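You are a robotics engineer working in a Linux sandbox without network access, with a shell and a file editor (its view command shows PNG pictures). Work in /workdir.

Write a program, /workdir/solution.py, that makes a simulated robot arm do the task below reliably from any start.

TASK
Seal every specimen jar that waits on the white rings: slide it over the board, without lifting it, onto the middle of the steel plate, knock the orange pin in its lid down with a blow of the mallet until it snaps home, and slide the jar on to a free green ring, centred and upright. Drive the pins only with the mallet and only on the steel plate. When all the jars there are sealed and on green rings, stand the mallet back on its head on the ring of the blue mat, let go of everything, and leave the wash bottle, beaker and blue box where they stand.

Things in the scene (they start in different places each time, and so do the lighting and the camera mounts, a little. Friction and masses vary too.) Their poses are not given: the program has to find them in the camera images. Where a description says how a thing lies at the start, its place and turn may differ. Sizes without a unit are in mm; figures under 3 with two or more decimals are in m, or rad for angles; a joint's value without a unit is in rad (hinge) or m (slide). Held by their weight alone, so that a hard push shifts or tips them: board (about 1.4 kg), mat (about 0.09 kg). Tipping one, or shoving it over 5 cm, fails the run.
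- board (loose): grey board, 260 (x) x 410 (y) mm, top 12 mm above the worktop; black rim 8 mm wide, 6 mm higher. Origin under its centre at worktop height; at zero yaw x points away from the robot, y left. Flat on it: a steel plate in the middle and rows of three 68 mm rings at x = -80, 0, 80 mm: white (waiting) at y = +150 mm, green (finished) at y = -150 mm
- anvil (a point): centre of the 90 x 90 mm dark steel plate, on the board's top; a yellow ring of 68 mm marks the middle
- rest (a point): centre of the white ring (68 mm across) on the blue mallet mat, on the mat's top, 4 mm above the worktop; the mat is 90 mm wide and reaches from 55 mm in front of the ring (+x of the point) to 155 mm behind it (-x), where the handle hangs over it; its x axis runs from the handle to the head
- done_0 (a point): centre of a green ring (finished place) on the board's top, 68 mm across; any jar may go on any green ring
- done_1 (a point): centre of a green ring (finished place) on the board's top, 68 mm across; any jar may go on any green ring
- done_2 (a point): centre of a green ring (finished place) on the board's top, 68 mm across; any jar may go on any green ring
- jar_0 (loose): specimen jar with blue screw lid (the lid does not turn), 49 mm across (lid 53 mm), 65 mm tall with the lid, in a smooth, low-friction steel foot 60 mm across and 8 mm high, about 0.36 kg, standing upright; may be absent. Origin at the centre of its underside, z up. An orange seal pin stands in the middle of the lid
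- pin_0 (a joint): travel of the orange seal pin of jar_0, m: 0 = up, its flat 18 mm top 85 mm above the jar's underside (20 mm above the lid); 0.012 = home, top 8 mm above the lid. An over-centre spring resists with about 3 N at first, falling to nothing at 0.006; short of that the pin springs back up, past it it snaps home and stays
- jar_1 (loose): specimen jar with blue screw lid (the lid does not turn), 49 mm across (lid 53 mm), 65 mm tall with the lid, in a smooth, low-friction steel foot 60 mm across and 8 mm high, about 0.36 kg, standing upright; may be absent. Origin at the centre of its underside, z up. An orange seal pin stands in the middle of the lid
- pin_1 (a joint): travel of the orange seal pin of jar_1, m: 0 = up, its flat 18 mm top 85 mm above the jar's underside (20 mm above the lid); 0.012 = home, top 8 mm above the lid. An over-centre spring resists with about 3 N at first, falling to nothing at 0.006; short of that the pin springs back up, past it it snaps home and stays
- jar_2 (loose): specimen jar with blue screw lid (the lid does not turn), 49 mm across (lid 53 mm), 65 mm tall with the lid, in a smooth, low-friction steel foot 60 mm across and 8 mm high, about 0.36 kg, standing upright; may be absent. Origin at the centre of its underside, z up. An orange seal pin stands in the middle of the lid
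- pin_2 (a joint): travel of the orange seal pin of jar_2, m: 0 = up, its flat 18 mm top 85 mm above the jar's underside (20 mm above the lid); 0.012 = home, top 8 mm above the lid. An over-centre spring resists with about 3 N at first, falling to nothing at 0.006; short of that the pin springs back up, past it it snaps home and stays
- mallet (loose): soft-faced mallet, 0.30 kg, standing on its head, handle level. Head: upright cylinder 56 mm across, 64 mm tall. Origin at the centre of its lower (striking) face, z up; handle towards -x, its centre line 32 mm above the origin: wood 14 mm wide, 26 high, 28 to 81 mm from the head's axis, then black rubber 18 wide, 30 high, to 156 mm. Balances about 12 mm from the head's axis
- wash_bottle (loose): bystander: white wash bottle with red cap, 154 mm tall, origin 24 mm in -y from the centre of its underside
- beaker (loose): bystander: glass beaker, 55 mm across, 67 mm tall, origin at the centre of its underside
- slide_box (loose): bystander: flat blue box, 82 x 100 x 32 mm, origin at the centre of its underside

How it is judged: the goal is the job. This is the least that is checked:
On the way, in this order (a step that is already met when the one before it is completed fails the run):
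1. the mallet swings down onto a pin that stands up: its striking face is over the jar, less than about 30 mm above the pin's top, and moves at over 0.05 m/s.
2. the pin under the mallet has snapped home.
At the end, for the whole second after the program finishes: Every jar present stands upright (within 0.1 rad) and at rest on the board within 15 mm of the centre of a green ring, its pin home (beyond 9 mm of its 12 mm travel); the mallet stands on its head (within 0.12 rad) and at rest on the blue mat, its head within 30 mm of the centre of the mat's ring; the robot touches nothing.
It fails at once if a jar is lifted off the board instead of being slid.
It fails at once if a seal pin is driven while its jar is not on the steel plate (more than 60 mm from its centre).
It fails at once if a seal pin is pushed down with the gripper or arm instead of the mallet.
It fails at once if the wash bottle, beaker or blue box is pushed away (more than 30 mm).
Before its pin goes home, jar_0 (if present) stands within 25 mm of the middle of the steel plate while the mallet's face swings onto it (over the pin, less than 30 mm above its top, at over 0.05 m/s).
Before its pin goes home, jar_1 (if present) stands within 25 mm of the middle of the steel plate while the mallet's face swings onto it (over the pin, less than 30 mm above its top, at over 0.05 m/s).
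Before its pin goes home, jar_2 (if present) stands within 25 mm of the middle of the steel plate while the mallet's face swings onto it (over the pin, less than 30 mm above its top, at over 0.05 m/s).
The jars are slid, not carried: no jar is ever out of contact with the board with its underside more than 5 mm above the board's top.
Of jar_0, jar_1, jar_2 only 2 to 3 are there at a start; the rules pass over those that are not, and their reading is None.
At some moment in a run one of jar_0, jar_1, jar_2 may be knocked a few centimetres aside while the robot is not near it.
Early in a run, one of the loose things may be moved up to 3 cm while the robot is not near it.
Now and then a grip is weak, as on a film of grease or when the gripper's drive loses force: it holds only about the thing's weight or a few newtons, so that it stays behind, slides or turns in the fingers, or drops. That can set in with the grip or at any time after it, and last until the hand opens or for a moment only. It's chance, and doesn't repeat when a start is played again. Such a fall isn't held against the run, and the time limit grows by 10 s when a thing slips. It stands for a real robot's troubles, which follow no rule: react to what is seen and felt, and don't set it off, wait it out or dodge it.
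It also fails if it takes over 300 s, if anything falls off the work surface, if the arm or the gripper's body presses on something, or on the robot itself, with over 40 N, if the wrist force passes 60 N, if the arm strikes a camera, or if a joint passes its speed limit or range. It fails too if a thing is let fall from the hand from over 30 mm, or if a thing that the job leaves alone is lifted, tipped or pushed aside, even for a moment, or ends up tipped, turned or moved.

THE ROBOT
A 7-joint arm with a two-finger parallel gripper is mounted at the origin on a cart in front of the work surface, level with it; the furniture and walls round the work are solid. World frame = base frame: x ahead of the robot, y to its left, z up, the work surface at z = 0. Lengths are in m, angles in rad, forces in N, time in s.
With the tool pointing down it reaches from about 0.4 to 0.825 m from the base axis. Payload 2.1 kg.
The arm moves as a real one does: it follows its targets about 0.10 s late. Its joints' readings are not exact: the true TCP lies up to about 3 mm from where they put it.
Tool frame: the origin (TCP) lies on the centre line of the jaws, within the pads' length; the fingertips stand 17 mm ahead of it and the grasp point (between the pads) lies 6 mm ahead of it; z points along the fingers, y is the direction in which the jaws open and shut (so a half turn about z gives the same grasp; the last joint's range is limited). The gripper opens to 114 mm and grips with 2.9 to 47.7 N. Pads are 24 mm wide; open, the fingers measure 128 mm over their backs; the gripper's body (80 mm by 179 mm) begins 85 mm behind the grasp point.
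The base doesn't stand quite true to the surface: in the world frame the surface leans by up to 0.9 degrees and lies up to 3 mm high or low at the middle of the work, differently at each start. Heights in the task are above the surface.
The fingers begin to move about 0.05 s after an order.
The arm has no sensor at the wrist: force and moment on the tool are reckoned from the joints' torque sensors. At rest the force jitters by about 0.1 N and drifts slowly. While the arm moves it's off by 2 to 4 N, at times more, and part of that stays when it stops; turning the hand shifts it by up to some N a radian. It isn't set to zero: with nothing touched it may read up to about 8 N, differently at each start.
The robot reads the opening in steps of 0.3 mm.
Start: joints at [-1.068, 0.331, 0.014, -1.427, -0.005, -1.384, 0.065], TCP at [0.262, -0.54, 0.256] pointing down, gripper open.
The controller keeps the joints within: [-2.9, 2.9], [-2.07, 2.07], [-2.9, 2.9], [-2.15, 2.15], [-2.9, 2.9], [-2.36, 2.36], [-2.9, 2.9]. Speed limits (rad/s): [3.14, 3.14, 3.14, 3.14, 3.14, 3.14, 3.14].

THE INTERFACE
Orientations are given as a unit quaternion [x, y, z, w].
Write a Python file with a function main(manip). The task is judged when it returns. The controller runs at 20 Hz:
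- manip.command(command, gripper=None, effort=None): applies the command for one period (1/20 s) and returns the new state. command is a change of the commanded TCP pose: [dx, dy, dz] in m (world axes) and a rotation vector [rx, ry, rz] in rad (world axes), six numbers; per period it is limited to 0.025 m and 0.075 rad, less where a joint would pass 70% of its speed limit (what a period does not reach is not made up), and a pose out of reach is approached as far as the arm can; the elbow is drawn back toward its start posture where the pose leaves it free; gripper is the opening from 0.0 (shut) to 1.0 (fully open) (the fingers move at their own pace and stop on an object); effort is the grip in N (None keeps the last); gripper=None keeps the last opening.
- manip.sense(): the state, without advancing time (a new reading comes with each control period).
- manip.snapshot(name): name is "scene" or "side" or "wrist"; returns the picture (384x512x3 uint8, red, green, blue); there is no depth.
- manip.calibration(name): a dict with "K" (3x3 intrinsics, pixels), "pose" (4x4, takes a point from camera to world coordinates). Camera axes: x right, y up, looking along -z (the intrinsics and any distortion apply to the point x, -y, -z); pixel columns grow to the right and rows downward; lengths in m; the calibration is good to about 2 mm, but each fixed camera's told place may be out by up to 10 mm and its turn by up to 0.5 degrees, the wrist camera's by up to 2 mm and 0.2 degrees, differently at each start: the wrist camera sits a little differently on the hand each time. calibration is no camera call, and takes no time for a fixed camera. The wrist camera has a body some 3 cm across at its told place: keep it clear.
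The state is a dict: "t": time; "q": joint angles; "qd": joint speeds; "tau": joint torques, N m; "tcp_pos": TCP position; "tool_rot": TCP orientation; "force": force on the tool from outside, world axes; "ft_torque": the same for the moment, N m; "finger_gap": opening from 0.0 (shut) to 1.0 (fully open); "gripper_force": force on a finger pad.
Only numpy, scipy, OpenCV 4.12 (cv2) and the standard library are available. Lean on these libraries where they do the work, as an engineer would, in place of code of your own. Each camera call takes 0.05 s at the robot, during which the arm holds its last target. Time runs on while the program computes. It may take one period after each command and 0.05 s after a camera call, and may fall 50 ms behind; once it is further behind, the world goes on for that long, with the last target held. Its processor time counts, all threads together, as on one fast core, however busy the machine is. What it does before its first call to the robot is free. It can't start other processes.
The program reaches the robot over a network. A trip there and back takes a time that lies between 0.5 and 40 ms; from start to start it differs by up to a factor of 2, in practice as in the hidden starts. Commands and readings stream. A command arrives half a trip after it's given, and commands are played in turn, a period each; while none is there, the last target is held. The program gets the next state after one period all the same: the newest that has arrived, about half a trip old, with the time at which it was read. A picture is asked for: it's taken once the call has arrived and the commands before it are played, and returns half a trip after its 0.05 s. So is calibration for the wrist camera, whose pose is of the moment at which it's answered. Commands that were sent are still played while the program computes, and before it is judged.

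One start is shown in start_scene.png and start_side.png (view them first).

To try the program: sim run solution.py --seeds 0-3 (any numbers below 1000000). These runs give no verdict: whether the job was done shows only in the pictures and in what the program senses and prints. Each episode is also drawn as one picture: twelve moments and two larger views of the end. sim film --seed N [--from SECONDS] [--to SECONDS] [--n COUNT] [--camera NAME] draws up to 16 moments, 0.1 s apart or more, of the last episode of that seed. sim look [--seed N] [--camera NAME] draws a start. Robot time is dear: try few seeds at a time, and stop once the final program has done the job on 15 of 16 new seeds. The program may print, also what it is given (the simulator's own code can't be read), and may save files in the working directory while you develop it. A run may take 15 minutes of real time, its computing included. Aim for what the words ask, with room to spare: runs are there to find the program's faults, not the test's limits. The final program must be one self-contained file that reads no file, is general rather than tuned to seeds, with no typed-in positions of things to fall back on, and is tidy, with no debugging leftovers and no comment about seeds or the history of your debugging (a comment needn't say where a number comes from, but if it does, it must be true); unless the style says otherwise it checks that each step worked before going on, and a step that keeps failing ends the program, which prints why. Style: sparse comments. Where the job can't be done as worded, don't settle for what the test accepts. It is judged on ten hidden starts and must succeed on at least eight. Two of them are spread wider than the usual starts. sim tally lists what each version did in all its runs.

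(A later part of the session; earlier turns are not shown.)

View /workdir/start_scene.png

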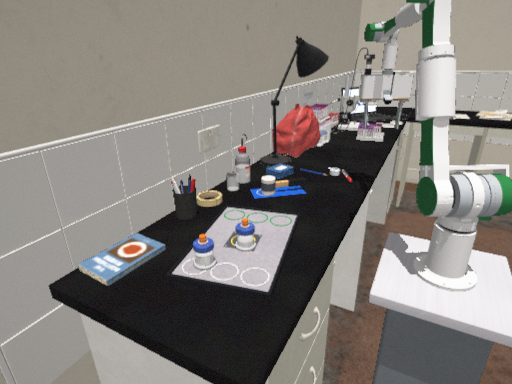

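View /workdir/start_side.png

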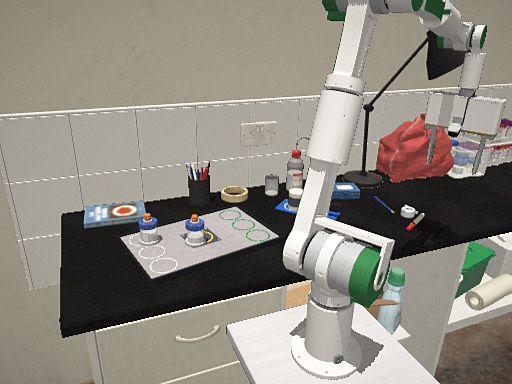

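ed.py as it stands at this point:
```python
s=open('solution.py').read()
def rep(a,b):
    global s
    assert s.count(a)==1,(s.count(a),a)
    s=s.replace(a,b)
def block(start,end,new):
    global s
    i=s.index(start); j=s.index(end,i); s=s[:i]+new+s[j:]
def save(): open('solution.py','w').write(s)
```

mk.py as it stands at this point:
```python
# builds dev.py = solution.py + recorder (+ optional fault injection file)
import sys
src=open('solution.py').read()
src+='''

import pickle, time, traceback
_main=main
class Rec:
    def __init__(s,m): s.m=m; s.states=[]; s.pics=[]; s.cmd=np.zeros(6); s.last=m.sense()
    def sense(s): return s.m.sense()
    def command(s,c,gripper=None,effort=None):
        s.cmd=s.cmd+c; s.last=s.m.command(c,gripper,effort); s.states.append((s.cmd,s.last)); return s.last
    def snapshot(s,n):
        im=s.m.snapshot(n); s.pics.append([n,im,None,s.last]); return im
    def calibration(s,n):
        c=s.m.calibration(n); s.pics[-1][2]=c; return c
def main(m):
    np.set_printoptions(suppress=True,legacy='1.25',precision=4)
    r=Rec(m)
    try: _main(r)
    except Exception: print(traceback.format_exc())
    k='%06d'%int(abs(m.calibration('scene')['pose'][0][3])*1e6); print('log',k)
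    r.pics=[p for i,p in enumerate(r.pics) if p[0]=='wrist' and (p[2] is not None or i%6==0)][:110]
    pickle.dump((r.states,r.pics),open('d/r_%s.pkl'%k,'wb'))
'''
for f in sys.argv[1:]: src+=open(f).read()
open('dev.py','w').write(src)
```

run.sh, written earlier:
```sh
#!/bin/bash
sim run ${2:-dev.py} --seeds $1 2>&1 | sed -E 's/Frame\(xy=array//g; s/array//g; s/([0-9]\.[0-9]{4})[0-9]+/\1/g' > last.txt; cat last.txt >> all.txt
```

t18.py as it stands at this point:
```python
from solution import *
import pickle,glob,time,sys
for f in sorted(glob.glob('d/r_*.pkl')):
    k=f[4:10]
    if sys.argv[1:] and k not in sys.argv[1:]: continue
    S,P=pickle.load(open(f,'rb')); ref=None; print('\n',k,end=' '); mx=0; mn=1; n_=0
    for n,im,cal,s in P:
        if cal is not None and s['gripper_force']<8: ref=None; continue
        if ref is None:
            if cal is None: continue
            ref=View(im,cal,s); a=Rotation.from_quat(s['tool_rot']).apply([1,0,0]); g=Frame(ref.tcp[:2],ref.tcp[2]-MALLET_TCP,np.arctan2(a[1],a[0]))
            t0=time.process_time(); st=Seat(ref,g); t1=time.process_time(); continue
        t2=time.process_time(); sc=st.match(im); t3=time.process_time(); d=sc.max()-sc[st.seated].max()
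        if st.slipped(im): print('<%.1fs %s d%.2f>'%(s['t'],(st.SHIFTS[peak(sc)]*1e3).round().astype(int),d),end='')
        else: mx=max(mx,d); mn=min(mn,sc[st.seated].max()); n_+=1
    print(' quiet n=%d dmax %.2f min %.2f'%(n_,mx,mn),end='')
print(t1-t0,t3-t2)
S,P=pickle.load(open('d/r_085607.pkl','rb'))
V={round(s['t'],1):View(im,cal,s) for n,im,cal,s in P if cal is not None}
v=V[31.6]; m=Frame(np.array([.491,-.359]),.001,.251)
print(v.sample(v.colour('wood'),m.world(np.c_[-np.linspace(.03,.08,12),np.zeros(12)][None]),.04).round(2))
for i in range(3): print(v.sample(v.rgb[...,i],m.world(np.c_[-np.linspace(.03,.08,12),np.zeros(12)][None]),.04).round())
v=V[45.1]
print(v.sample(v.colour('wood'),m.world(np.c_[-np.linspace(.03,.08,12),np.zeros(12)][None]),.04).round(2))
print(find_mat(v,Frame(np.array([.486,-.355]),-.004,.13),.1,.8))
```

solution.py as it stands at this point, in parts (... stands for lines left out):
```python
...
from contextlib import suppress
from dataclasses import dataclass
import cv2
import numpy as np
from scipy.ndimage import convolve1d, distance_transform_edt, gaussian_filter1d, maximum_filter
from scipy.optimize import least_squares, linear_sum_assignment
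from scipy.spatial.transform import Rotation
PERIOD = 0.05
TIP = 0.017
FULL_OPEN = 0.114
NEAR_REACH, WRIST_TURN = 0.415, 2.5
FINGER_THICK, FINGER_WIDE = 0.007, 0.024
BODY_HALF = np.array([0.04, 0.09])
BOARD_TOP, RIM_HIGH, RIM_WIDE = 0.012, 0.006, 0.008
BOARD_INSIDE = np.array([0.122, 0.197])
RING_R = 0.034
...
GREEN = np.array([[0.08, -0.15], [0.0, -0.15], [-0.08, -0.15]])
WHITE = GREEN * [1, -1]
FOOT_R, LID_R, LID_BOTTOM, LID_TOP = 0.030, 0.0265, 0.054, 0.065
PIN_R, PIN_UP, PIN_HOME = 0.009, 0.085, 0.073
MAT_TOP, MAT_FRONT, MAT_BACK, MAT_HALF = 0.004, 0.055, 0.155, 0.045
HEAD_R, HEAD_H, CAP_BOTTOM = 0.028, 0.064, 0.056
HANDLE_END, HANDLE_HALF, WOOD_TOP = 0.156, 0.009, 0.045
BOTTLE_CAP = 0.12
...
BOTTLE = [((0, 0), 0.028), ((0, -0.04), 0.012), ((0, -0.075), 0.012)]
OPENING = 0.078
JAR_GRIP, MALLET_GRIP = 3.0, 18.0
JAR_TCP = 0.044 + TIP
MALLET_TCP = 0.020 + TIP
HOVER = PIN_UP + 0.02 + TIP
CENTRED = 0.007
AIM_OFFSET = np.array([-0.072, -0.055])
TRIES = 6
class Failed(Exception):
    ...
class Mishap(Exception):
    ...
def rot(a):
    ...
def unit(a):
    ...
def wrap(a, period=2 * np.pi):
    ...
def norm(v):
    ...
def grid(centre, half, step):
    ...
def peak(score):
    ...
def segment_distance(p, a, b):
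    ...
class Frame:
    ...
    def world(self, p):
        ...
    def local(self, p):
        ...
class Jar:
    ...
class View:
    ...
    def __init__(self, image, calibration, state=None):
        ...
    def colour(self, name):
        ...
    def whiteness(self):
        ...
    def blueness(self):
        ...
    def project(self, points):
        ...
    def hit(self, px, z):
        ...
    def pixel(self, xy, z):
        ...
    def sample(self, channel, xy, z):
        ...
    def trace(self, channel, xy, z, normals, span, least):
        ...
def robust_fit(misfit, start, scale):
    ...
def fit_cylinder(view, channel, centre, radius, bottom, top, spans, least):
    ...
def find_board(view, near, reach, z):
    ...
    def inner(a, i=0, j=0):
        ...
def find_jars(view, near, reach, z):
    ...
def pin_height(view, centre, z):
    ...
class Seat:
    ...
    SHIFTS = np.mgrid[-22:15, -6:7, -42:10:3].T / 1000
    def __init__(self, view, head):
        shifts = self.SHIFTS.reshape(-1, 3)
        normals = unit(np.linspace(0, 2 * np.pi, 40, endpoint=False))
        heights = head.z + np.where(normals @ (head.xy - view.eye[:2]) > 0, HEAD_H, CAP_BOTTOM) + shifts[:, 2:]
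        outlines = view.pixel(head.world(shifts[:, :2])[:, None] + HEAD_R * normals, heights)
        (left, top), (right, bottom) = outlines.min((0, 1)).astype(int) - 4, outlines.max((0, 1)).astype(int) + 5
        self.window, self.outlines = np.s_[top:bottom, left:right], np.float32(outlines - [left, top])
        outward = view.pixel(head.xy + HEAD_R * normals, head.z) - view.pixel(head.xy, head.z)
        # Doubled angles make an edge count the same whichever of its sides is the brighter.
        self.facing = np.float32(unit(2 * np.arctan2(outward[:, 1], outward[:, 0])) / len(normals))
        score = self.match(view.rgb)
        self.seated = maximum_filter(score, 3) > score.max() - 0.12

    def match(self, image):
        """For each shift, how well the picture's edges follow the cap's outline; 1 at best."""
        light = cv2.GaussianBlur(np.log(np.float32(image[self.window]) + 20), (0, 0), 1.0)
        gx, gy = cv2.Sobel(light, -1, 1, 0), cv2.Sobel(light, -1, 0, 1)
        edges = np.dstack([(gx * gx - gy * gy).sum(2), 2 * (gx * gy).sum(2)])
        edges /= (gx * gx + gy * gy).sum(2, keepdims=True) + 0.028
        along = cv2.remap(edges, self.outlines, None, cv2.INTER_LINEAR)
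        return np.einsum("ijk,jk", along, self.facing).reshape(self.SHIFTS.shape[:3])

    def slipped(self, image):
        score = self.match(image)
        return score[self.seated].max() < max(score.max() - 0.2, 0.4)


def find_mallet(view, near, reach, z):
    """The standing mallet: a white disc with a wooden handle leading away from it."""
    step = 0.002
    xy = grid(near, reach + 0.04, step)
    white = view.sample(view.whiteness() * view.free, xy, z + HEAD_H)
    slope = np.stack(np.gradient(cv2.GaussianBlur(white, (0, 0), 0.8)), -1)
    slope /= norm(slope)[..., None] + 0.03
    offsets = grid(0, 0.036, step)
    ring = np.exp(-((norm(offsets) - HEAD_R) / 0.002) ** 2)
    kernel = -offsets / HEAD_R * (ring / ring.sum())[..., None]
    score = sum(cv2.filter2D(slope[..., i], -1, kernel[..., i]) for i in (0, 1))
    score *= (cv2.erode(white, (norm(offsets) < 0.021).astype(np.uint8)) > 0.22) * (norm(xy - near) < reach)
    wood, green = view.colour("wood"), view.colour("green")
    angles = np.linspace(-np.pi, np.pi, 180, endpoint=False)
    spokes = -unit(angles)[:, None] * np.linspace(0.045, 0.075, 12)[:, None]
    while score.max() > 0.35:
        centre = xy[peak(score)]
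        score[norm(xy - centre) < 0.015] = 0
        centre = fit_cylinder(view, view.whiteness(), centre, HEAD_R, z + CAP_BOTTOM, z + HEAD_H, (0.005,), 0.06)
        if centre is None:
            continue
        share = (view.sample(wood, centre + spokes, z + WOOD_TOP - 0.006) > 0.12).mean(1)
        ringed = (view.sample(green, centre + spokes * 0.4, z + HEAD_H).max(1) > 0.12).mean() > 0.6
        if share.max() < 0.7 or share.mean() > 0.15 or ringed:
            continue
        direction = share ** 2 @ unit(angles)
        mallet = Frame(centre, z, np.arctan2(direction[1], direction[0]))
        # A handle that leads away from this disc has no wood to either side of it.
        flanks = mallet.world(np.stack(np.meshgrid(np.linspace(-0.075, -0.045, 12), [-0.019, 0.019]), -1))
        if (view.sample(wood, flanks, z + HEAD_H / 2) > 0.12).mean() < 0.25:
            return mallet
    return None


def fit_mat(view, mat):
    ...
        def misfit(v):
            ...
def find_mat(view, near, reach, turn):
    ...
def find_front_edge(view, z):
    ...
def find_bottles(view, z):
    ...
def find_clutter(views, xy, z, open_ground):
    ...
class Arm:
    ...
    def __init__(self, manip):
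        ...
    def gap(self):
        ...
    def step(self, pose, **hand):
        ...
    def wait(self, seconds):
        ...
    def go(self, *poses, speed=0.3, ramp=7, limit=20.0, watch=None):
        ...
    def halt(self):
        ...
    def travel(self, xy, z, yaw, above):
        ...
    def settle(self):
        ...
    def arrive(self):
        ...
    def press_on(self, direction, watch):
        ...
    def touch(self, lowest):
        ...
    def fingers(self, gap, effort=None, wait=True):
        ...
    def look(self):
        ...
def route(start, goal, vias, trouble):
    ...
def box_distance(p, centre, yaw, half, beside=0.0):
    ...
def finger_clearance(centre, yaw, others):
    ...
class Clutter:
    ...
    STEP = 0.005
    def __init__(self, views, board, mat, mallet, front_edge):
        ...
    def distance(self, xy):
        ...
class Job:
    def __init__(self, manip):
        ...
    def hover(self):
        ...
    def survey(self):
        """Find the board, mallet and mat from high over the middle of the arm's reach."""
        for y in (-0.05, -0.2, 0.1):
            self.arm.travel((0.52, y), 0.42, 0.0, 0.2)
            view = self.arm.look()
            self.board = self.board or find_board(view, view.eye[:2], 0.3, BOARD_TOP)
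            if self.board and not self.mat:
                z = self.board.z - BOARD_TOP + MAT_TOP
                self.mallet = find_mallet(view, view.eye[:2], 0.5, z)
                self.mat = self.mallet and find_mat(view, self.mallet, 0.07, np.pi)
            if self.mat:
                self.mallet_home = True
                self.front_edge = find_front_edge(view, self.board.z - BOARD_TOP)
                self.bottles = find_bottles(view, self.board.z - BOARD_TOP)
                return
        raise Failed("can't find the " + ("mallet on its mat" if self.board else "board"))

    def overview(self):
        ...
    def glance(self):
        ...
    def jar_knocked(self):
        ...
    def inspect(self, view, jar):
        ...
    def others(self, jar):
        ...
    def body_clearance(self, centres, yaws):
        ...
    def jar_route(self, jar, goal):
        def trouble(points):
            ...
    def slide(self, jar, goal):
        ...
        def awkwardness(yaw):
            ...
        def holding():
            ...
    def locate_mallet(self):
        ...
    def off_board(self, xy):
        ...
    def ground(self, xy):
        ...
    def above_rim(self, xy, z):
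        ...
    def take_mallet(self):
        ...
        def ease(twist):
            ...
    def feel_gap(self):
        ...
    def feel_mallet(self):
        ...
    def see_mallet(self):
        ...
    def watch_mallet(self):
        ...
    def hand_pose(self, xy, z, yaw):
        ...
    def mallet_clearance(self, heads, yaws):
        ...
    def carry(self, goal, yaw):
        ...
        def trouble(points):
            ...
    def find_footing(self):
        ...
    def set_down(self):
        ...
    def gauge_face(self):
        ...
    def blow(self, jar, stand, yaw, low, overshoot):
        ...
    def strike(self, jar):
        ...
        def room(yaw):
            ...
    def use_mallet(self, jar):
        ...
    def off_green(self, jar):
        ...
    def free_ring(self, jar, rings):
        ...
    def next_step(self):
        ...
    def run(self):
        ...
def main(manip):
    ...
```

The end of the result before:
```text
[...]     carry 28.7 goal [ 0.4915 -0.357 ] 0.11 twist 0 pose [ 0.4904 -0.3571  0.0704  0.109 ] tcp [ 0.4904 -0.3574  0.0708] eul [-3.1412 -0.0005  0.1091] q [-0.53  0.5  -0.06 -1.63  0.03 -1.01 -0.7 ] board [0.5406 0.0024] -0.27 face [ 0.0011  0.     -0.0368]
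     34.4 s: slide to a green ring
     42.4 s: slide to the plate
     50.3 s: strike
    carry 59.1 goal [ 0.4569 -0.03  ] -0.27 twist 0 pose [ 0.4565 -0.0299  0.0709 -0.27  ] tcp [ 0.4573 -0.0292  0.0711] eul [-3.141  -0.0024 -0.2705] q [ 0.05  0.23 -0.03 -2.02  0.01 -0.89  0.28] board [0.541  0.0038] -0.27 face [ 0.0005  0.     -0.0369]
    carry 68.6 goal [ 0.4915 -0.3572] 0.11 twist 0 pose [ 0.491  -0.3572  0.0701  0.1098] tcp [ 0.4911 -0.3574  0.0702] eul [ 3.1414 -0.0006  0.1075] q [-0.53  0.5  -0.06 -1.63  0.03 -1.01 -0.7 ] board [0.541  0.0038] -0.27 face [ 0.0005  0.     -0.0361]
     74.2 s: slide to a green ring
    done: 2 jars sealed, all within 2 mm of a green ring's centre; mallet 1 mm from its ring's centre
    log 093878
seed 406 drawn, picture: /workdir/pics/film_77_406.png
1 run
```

```bash
cd /workdir && sim film --seed 406 --from 54.5 --to 62 --n 16 --camera wrist && python3 -c "
import cv2,numpy as np,glob
a=cv2.imread('pics/part_2_406.png'); b=cv2.imread('pics/part_4_406.png'); c=cv2.imread(sorted(glob.glob('pics/part_5_406.png'))[0])
o=np.vstack([a[225:450],b[225:675],c[225:675]]); cv2.imwrite('m.png',cv2.resize(o,None,fx=1.6,fy=1.6,interpolation=cv2.INTER_CUBIC))"
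```

View /workdir/m.png

```text
picture: /workdir/pics/part_5_406.png
```

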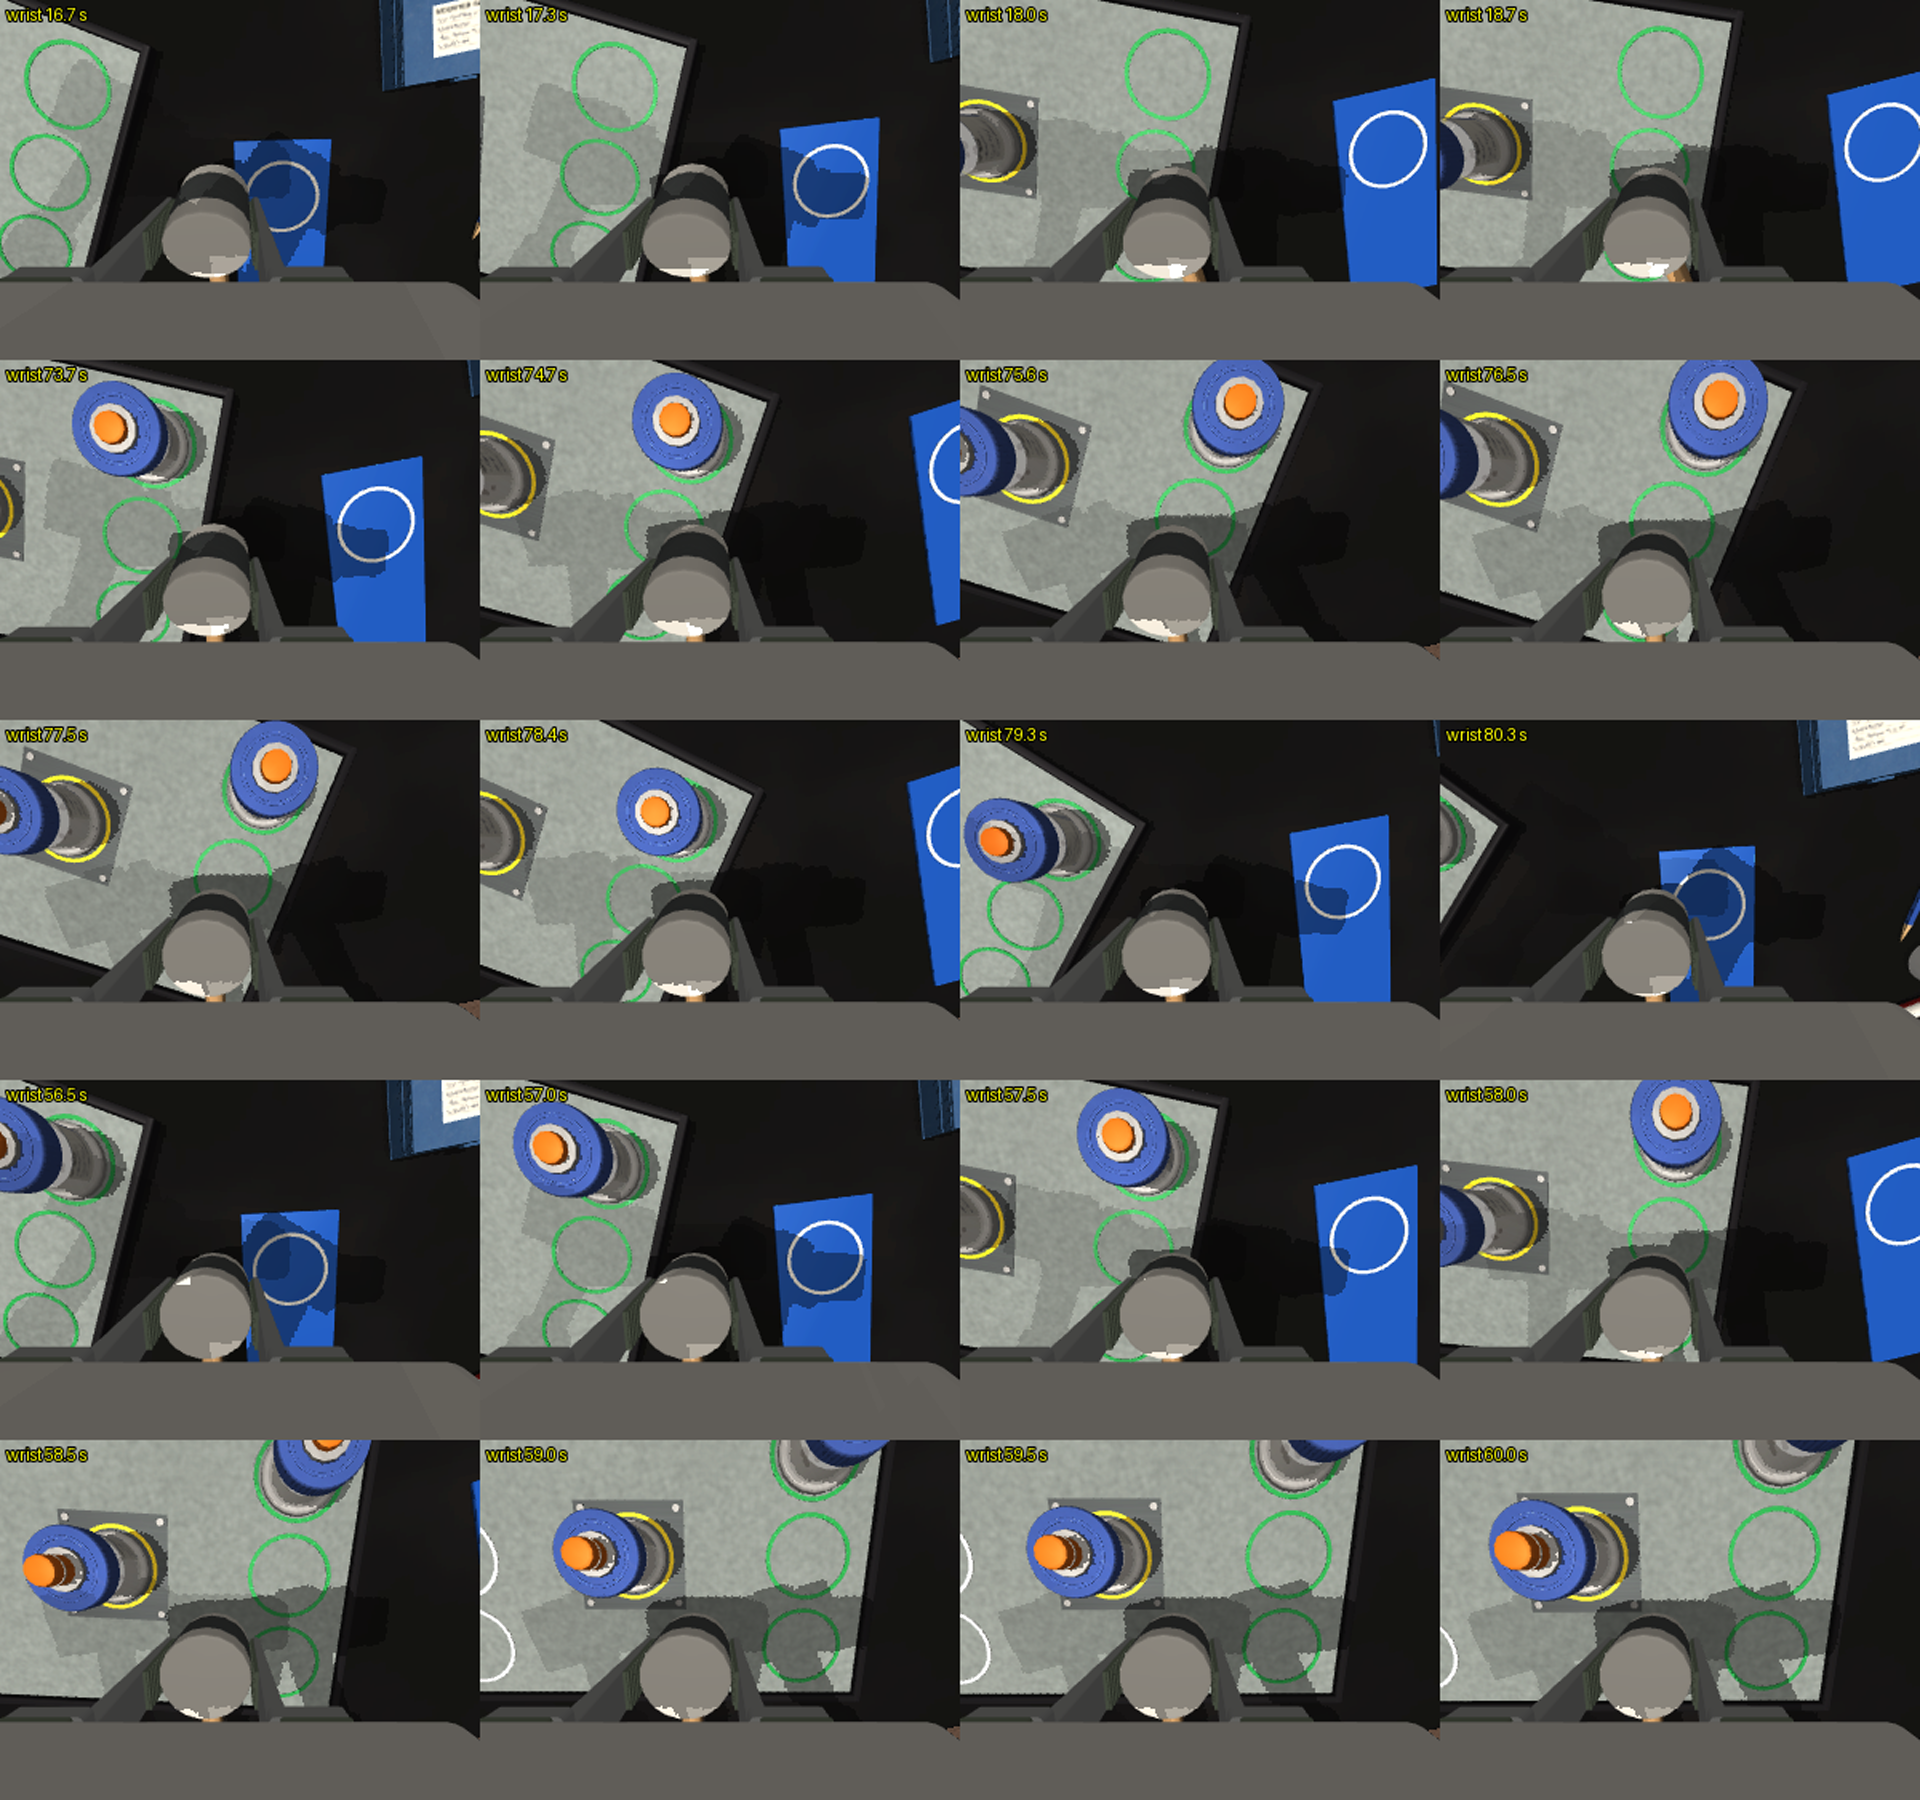

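View /workdir/pics/film_68_406.png

View /workdir/pics/film_77_406.png

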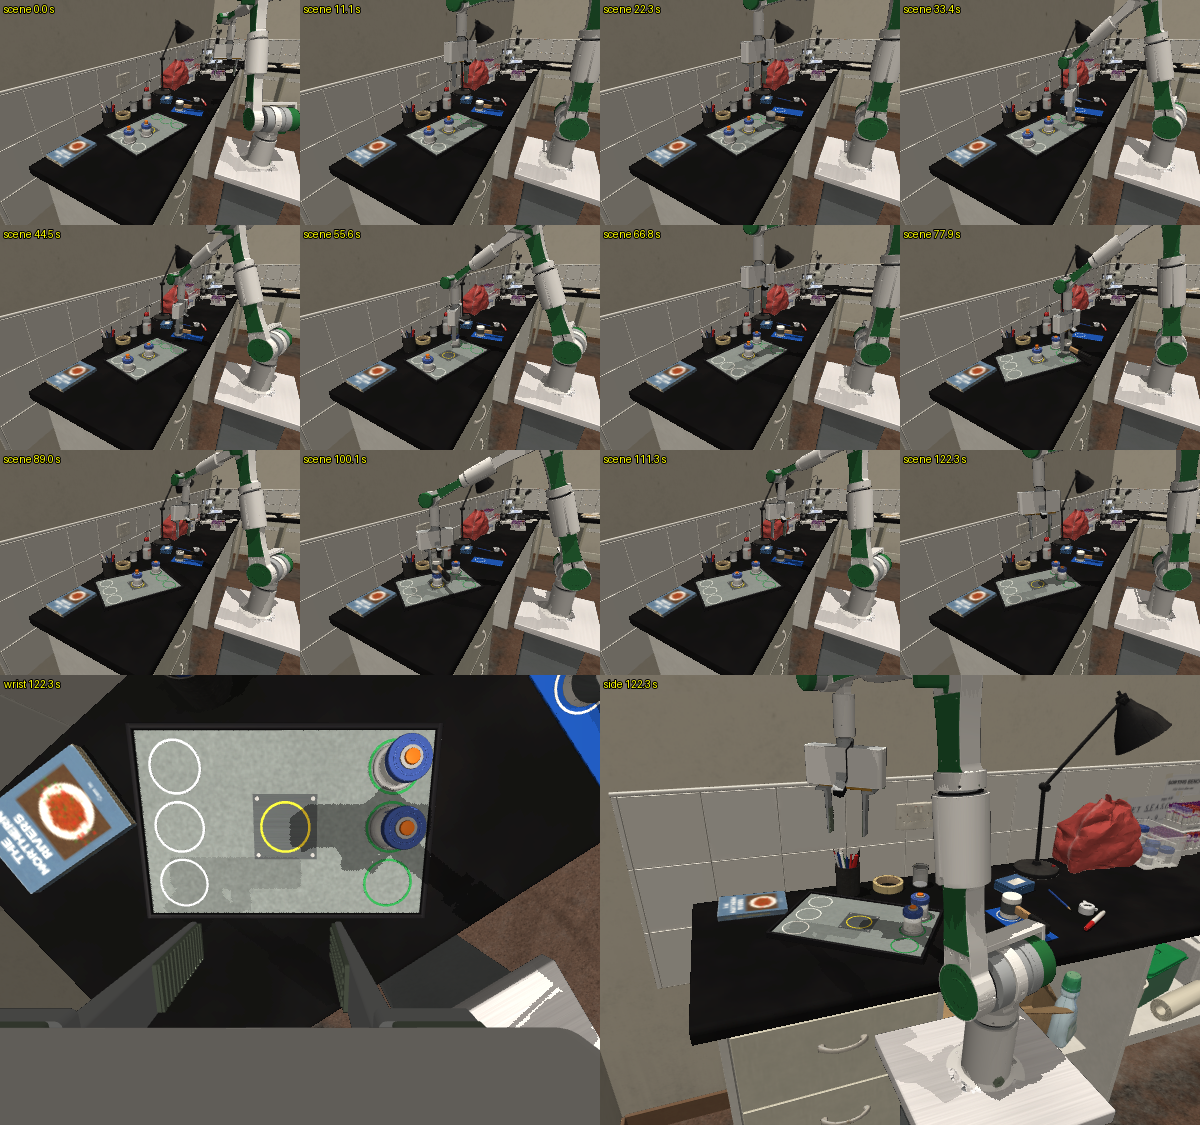

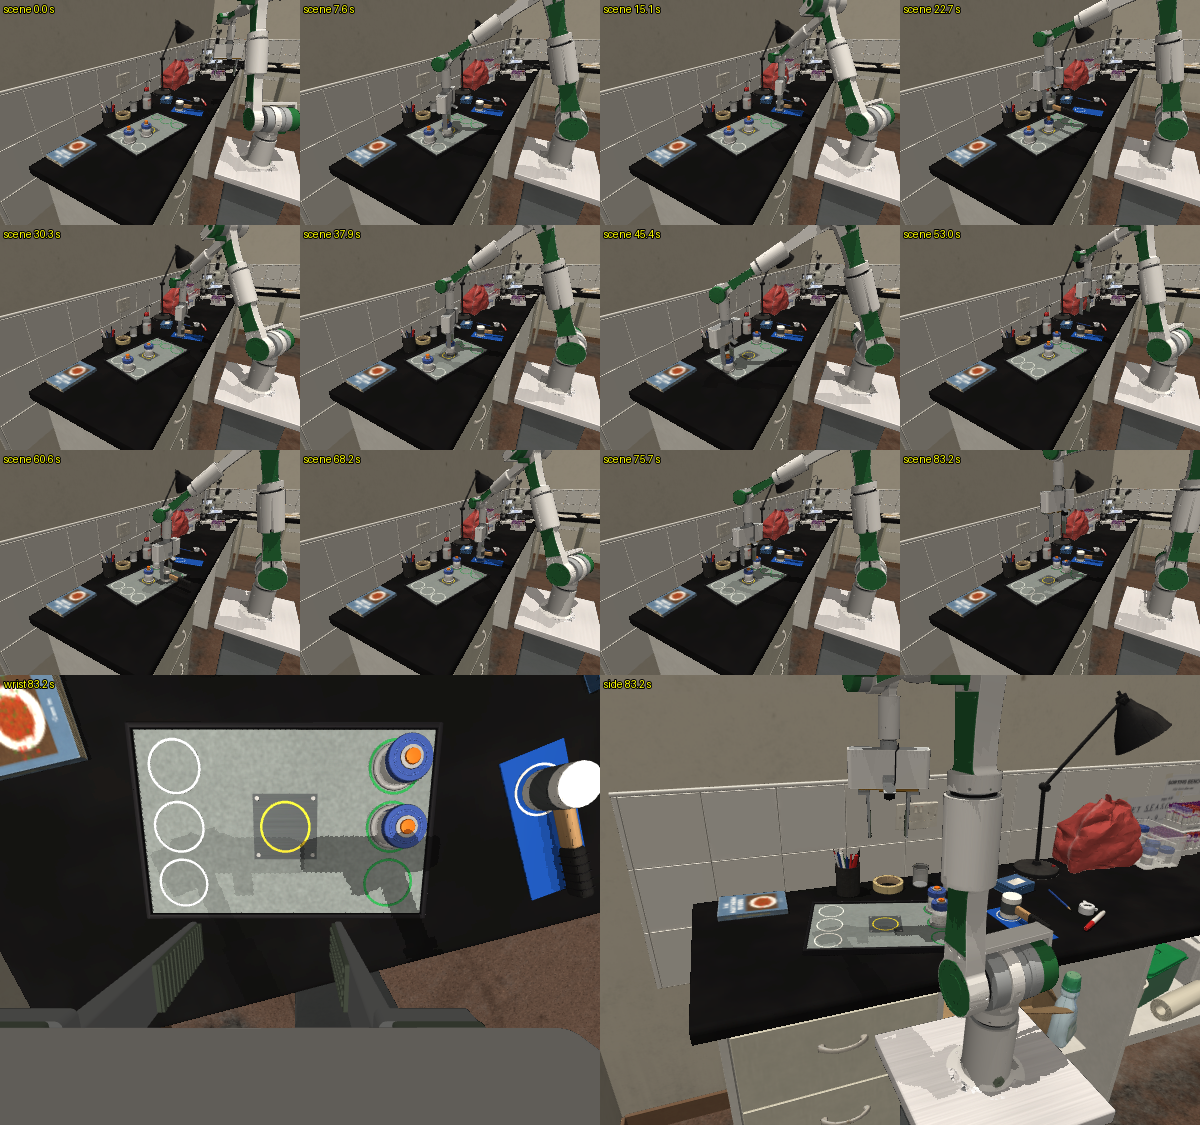

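```bash
cd /workdir && python3 - <<'EOF'
from ed import *
rep('''        self.seated = maximum_filter(score, 3) > score.max() - 0.12
''','''        self.seated = maximum_filter(score, 3) > score.max() - 0.12
        front = view.pixel(head.xy + HEAD_R * unit(head.yaw + np.linspace(-0.6, 0.6, 15)), head.z + 0.036)
        self.strips = np.float32(front[:, None] + np.outer(np.arange(40), [0, 1]))
        self.level = self.cap_row(view.rgb)
''')
block('    def slipped(','def find_mallet(','''    def cap_row(self, image):
        """Pixels down the head's dark front to the white cap, which grow as the handle droops; NaN if unclear."""
        down = cv2.remap(cv2.blur(np.float32(image), (3, 1)), self.strips, None, cv2.INTER_LINEAR).min(2)
        brighter = down > down[:, :3].mean(1, keepdims=True) + 20
        rows = np.sort(brighter.argmax(1)[brighter.any(1)])
        return rows[3:-3].mean() if len(rows) >= 11 else np.nan

    def slipped(self, image):
        score = self.match(image)
        return score[self.seated].max() < max(score.max() - 0.2, 0.4) or self.cap_row(image) > self.level + 3


''')
save()
EOF
sed -i 's/        else: mx=max(mx,d);/        else: rr.append(st.cap_row(im)-st.level); mx=max(mx,d);/; s/mx=0; mn=1;/rr=[0]; mx=0; mn=1;/; s/print(. quiet n=%d dmax %.2f min %.2f.%(n_,mx,mn),end=..)/print(" quiet n=%d dmax %.2f min %.2f rows %.1f..%.1f nan %d"%(n_,mx,mn,np.nanmin(rr),np.nanmax(rr),np.isnan(rr).sum()),end="")/; s/d%.2f>.%(s\[.t.\],(st.SHIFTS\[peak(sc)\]\*1e3).round().astype(int),d)/d%.2f r%.1f>\x27%(s["t"],(st.SHIFTS[peak(sc)]*1e3).round().astype(int),d,st.cap_row(im)-st.level)/' t18.py; sed -i '/^print(t1-t0/,$d' t18.py; python3 t18.py
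```

```text

 082561  quiet n=0 dmax 0.00 min 1.00 rows 0.0..0.0 nan 0
 084419  quiet n=0 dmax 0.00 min 1.00 rows 0.0..0.0 nan 0
 085607 <45.7s [  2  -1 -33] d0.62 rnan> quiet n=19 dmax 0.00 min 0.86 rows 0.0..0.4 nan 0
 093878  quiet n=18 dmax 0.00 min 0.84 rows 0.0..0.9 nan 0
 095793 <91.4s [ -6   1 -18] d0.13 r3.6><130.5s [ -3   1 -15] d0.44 r-0.3> quiet n=22 dmax 0.05 min 0.77 rows -1.6..0.4 nan 0
 098073  quiet n=16 dmax 0.00 min 0.88 rows 0.0..0.4 nan 0
 098189  quiet n=30 dmax 0.00 min 0.88 rows -0.1..0.6 nan 0
 098309  quiet n=54 dmax 0.00 min 0.84 rows 0.0..0.6 nan 0
 099540  quiet n=0 dmax 0.00 min 1.00 rows 0.0..0.0 nan 0
 099934  quiet n=30 dmax 0.00 min 0.78 rows -0.1..0.4 nan 0
 102768  quiet n=16 dmax 0.00 min 0.83 rows 0.0..0.8 nan 0
 102885  quiet n=56 dmax 0.00 min 0.80 rows -0.2..0.6 nan 0
 104802 <35.4s [ -4   2 -27] d0.39 r1.2><84.6s [  2   0 -18] d0.46 r-0.9><86.5s [ -3   2 -24] d0.44 r-0.6><90.4s [  2   0 -18] d0.40 r-0.6><90.6s [  2   0 -18] d0.39 r-0.6><91.8s [  2   0 -18] d0.42 r-0.9><93.0s [  2   0 -18] d0.41 r-0.9><94.2s [  1   0 -18] d0.41 r-0.8> quiet n=23 dmax 0.00 min 0.86 rows -2.9..0.4 nan 0
 105751  quiet n=73 dmax 0.00 min 0.84 rows -0.1..0.4 nan 0
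 109395  quiet n=0 dmax 0.00 min 1.00 rows 0.0..0.0 nan 0
 110297  quiet n=0 dmax 0.00 min 1.00 rows 0.0..0.0 nan 0
 110581  quiet n=0 dmax 0.00 min 1.00 rows 0.0..0.0 nan 0
 120483  quiet n=4 dmax 0.00 min 0.87 rows -1.6..0.4 nan 0
 121305  quiet n=75 dmax 0.00 min 0.84 rows -0.1..0.2 nan 0
 123471  quiet n=0 dmax 0.00 min 1.00 rows 0.0..0.0 nan 0
 129837  quiet n=62 dmax 0.00 min 0.81 rows 0.0..0.4 nan 0
```

```bash
cd /workdir && sed -n '/^class Seat/,/^def find_mallet/p' solution.py && sed -n '/    def run(self)/,$p' solution.py && grep -n "self.mat = \|self.board = " solution.py && awk 'length>120' solution.py; ls /tmp/bash_jobs.$UID | tail -2; pgrep -af "sim run"
```

```text
class Seat:
    """The held mallet's cap in the wrist picture, where it keeps its place unless the mallet slips."""
    SHIFTS = np.mgrid[-22:15, -6:7, -42:10:3].T / 1000

    def __init__(self, view, head):
        shifts = self.SHIFTS.reshape(-1, 3)
        normals = unit(np.linspace(0, 2 * np.pi, 40, endpoint=False))
        heights = head.z + np.where(normals @ (head.xy - view.eye[:2]) > 0, HEAD_H, CAP_BOTTOM) + shifts[:, 2:]
        outlines = view.pixel(head.world(shifts[:, :2])[:, None] + HEAD_R * normals, heights)
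        (left, top), (right, bottom) = outlines.min((0, 1)).astype(int) - 4, outlines.max((0, 1)).astype(int) + 5
        self.window, self.outlines = np.s_[top:bottom, left:right], np.float32(outlines - [left, top])
        outward = view.pixel(head.xy + HEAD_R * normals, head.z) - view.pixel(head.xy, head.z)
        # Doubled angles make an edge count the same whichever of its sides is the brighter.
        self.facing = np.float32(unit(2 * np.arctan2(outward[:, 1], outward[:, 0])) / len(normals))
        score = self.match(view.rgb)
        self.seated = maximum_filter(score, 3) > score.max() - 0.12
        front = view.pixel(head.xy + HEAD_R * unit(head.yaw + np.linspace(-0.6, 0.6, 15)), head.z + 0.036)
        self.strips = np.float32(front[:, None] + np.outer(np.arange(40), [0, 1]))
        self.level = self.cap_row(view.rgb)

    def match(self, image):
        """For each shift, how well the picture's edges follow the cap's outline; 1 at best."""
        light = cv2.GaussianBlur(np.log(np.float32(image[self.window]) + 20), (0, 0), 1.0)
        gx, gy = cv2.Sobel(light, -1, 1, 0), cv2.Sobel(light, -1, 0, 1)
        edges = np.dstack([(gx * gx - gy * gy).sum(2), 2 * (gx * gy).sum(2)])
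        edges /= (gx * gx + gy * gy).sum(2, keepdims=True) + 0.028
        along = cv2.remap(edges, self.outlines, None, cv2.INTER_LINEAR)
        return np.einsum("ijk,jk", along, self.facing).reshape(self.SHIFTS.shape[:3])

    def cap_row(self, image):
        """Pixels down the head's dark front to the white cap, which grow as the handle droops; NaN if unclear."""
        down = cv2.remap(cv2.blur(np.float32(image), (3, 1)), self.strips, None, cv2.INTER_LINEAR).min(2)
        brighter = down > down[:, :3].mean(1, keepdims=True) + 20
        rows = np.sort(brighter.argmax(1)[brighter.any(1)])
        return rows[3:-3].mean() if len(rows) >= 11 else np.nan

    def slipped(self, image):
        score = self.match(image)
        return score[self.seated].max() < max(score.max() - 0.2, 0.4) or self.cap_row(image) > self.level + 3


def find_mallet(view, near, reach, z):
    def run(self):
        self.survey()
        tries = {}
        while True:
            self.overview()
            step = self.next_step()
            if step is None:
                return
            name, action = step
            key = name, sum(j.sealed for j in self.jars)
            tries[key] = tries.get(key, 0) + 1
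            if tries[key] > TRIES:
                raise Failed(f"'{name}' failed {TRIES} times")
            print(f"{self.arm.state['t']:5.1f} s: {name}")
            try:
                action()
            except Mishap as mishap:
                print(f"{self.arm.state['t']:5.1f} s: {mishap}")
                self.arm.fingers(OPENING)


def main(manip):
    job = Job(manip)
    try:
        job.run()
        print(f"done: {len(job.jars)} jars sealed, all within {1000 * max(map(job.off_green, job.jars)):.0f} mm of a "
              f"green ring's centre; mallet {1000 * norm(job.mallet.xy - job.mat.xy):.0f} mm from its ring's centre")
    except (Failed, Mishap) as reason:
        print(f"gave up: {reason}")
569:        self.board = self.mat = self.mallet = self.front_edge = None
585:            self.board = self.board or find_board(view, view.eye[:2], 0.3, BOARD_TOP)
589:                self.mat = self.mallet and find_mat(view, self.mallet, 0.07, np.pi)
605:            self.board = board
708:                    self.mat = find_mat(view, self.mat, 0.045, 0.5) or find_mat(view, self.mat, 0.1, 0.9) or self.mat
cdc8b9dc5ced
```

```bash
cd /workdir && python3 - <<'EOF'
from ed import *
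rep('''        self.board = self.mat = self.mallet = self.front_edge = None
''','''        self.board = self.mat = self.mallet = self.front_edge = self.first_seen = None
''')
rep('''                self.mallet_home = True
                self.front_edge''','''                self.mallet_home, self.first_seen = True, np.array([self.board.xy, self.mat.xy])
                self.front_edge''')
block('def main(manip):','    except (Failed, Mishap) as reason','''    def outcome(self):
        jars, mallet = 1000 * max(map(self.off_green, self.jars)), 1000 * norm(self.mallet.xy - self.mat.xy)
        board, mat = 1000 * norm(self.first_seen - [self.board.xy, self.mat.xy])
        return (f"{len(self.jars)} jars sealed, within {jars:.0f} mm of their rings' centres, mallet within "
                f"{mallet:.0f} mm; the board has moved {board:.0f} mm, the mat {mat:.0f} mm")


def main(manip):
    job = Job(manip)
    try:
        job.run()
        print(f"done: {job.outcome()}")
''')
import ed
ed.s=ed.s.replace("                self.arm.fingers(OPENING)\n\n\n    def outcome","                self.arm.fingers(OPENING)\n\n    def outcome")
save()
EOF
tail -22 solution.py
cat > inj3.py <<'EOF'

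TRIES=12
_Rec=Rec; _job={}
_ji=Job.__init__
def _init(self,m): _ji(self,m); _job['j']=self
Job.__init__=_init
_ov=Job.overview
def _o(self):
    _ov(self); print('   board',(1000*(self.board.xy-self.first_seen[0])).round(),round(self.board.yaw,2),'mat',(1000*(self.mat.xy-self.first_seen[1])).round())
Job.overview=_o
_sm=Job.see_mallet
def _s(self):
    try: _sm(self)
    except Mishap: print('   seen',round(self.arm.state['t'],2)); raise
Job.see_mallet=_s
class Rec(_Rec):
    # (rim distance, direction, periods): weak grip with the pad force hidden from the program
    plan=[(0.09,1,6),(0.03,1,6),(-0.02,1,6),(-0.04,-1,6),(0.05,1,999),(0.0,1,999)]; left=0; armed=True; hide=False
    def command(s,c,gripper=None,effort=None):
        j=_job.get('j'); st=s.last
        if gripper is not None and gripper>0: s.left=0; s.armed=True; s.hide=False
        if s.left:
            s.left-=1
            if s.left==0: gripper,effort=0,18.0
        elif s.armed and s.plan and st['gripper_force']>15 and abs(st['finger_gap']*114-56)<2 and gripper is None:
            p=st['tcp_pos']; h=p[2]-j.board.z-MALLET_TCP; k=s.plan[0]
            if h>0.012 and abs(c[1])>.001 and abs(j.off_board(p[:2])-k[0])<.008 and (k[1]>0)==(c[1]>0):
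                print('INJECT',k,round(st['t'],2)); s.plan.pop(0); s.left=k[2]; s.armed=False; s.hide=True; gripper,effort=0,2.9
        out=_Rec.command(s,c,gripper,effort)
        if s.hide: out=dict(out,gripper_force=18.0)
        return out
EOF
python3 mk.py inj3.py && ./run.sh 406; cat last.txt
```

```text
                raise Failed(f"'{name}' failed {TRIES} times")
            print(f"{self.arm.state['t']:5.1f} s: {name}")
            try:
                action()
            except Mishap as mishap:
                print(f"{self.arm.state['t']:5.1f} s: {mishap}")
                self.arm.fingers(OPENING)

    def outcome(self):
        jars, mallet = 1000 * max(map(self.off_green, self.jars)), 1000 * norm(self.mallet.xy - self.mat.xy)
        board, mat = 1000 * norm(self.first_seen - [self.board.xy, self.mat.xy])
        return (f"{len(self.jars)} jars sealed, within {jars:.0f} mm of their rings' centres, mallet within "
                f"{mallet:.0f} mm; the board has moved {board:.0f} mm, the mat {mat:.0f} mm")


def main(manip):
    job = Job(manip)
    try:
        job.run()
        print(f"done: {job.outcome()}")
    except (Failed, Mishap) as reason:
        print(f"gave up: {reason}")
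seed 406: ran (146.87 s, 2.29 s of it while the program computed)
  peaks (forces smoothed over 0.04 s; joint_speed as a share of its limit): {'wrist_N': 12.85, 'joint_speed': 0.33}
  printed:
       board [-0.  0.] -0.27 mat [0. 0.]
      4.4 s: slide to the plate
       board [0. 0.] -0.27 mat [0. 0.]
     10.5 s: strike
     16.2 s: the grip on the mallet went weak
       board [0. 1.] -0.27 mat [-2.  1.]
     19.0 s: strike
    INJECT (0.09, 1, 6) 25.34
       seen 25.59
     27.6 s: the mallet slid in the fingers
       board [0. 2.] -0.27 mat [-2.  1.]
     30.0 s: strike
    INJECT (0.03, 1, 6) 35.58
       seen 35.68
     38.1 s: the mallet slid in the fingers
       board [0. 2.] -0.27 mat [-2.  1.]
     40.5 s: strike
    INJECT (-0.02, 1, 6) 46.06
       seen 46.16
     48.3 s: the mallet slid in the fingers
       board [0. 2.] -0.27 mat [-2.  1.]
     50.4 s: strike
    INJECT (-0.04, -1, 6) 63.37
       seen 63.47
     65.3 s: the mallet slid in the fingers
       board [0. 2.] -0.27 mat [-2.  1.]
     67.4 s: return the mallet
       board [0. 2.] -0.27 mat [-2.  1.]
     79.7 s: slide to a green ring
       board [1. 1.] -0.27 mat [-2.  1.]
     87.7 s: slide to the plate
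       board [1. 2.] -0.27 mat [-2.  1.]
     95.6 s: strike
    INJECT (0.05, 1, 999) 102.15
       seen 102.41
    104.8 s: the mallet slid in the fingers
       board [1. 2.] -0.27 mat [-2.  1.]
    107.2 s: strike
    INJECT (0.0, 1, 999) 112.53
       seen 112.83
    115.2 s: the mallet slid in the fingers
       board [1. 2.] -0.27 mat [-2.  1.]
    117.3 s: strike
       board [0. 2.] -0.27 mat [-1.  1.]
    137.9 s: slide to a green ring
       board [0. 2.] -0.27 mat [-1.  1.]
    done: 2 jars sealed, within 2 mm of their rings' centres, mallet within 2 mm; the board has moved 2 mm, the mat 2 mm
    log 093878
seed 406 drawn, picture: /workdir/pics/film_78_406.png
1 run
```

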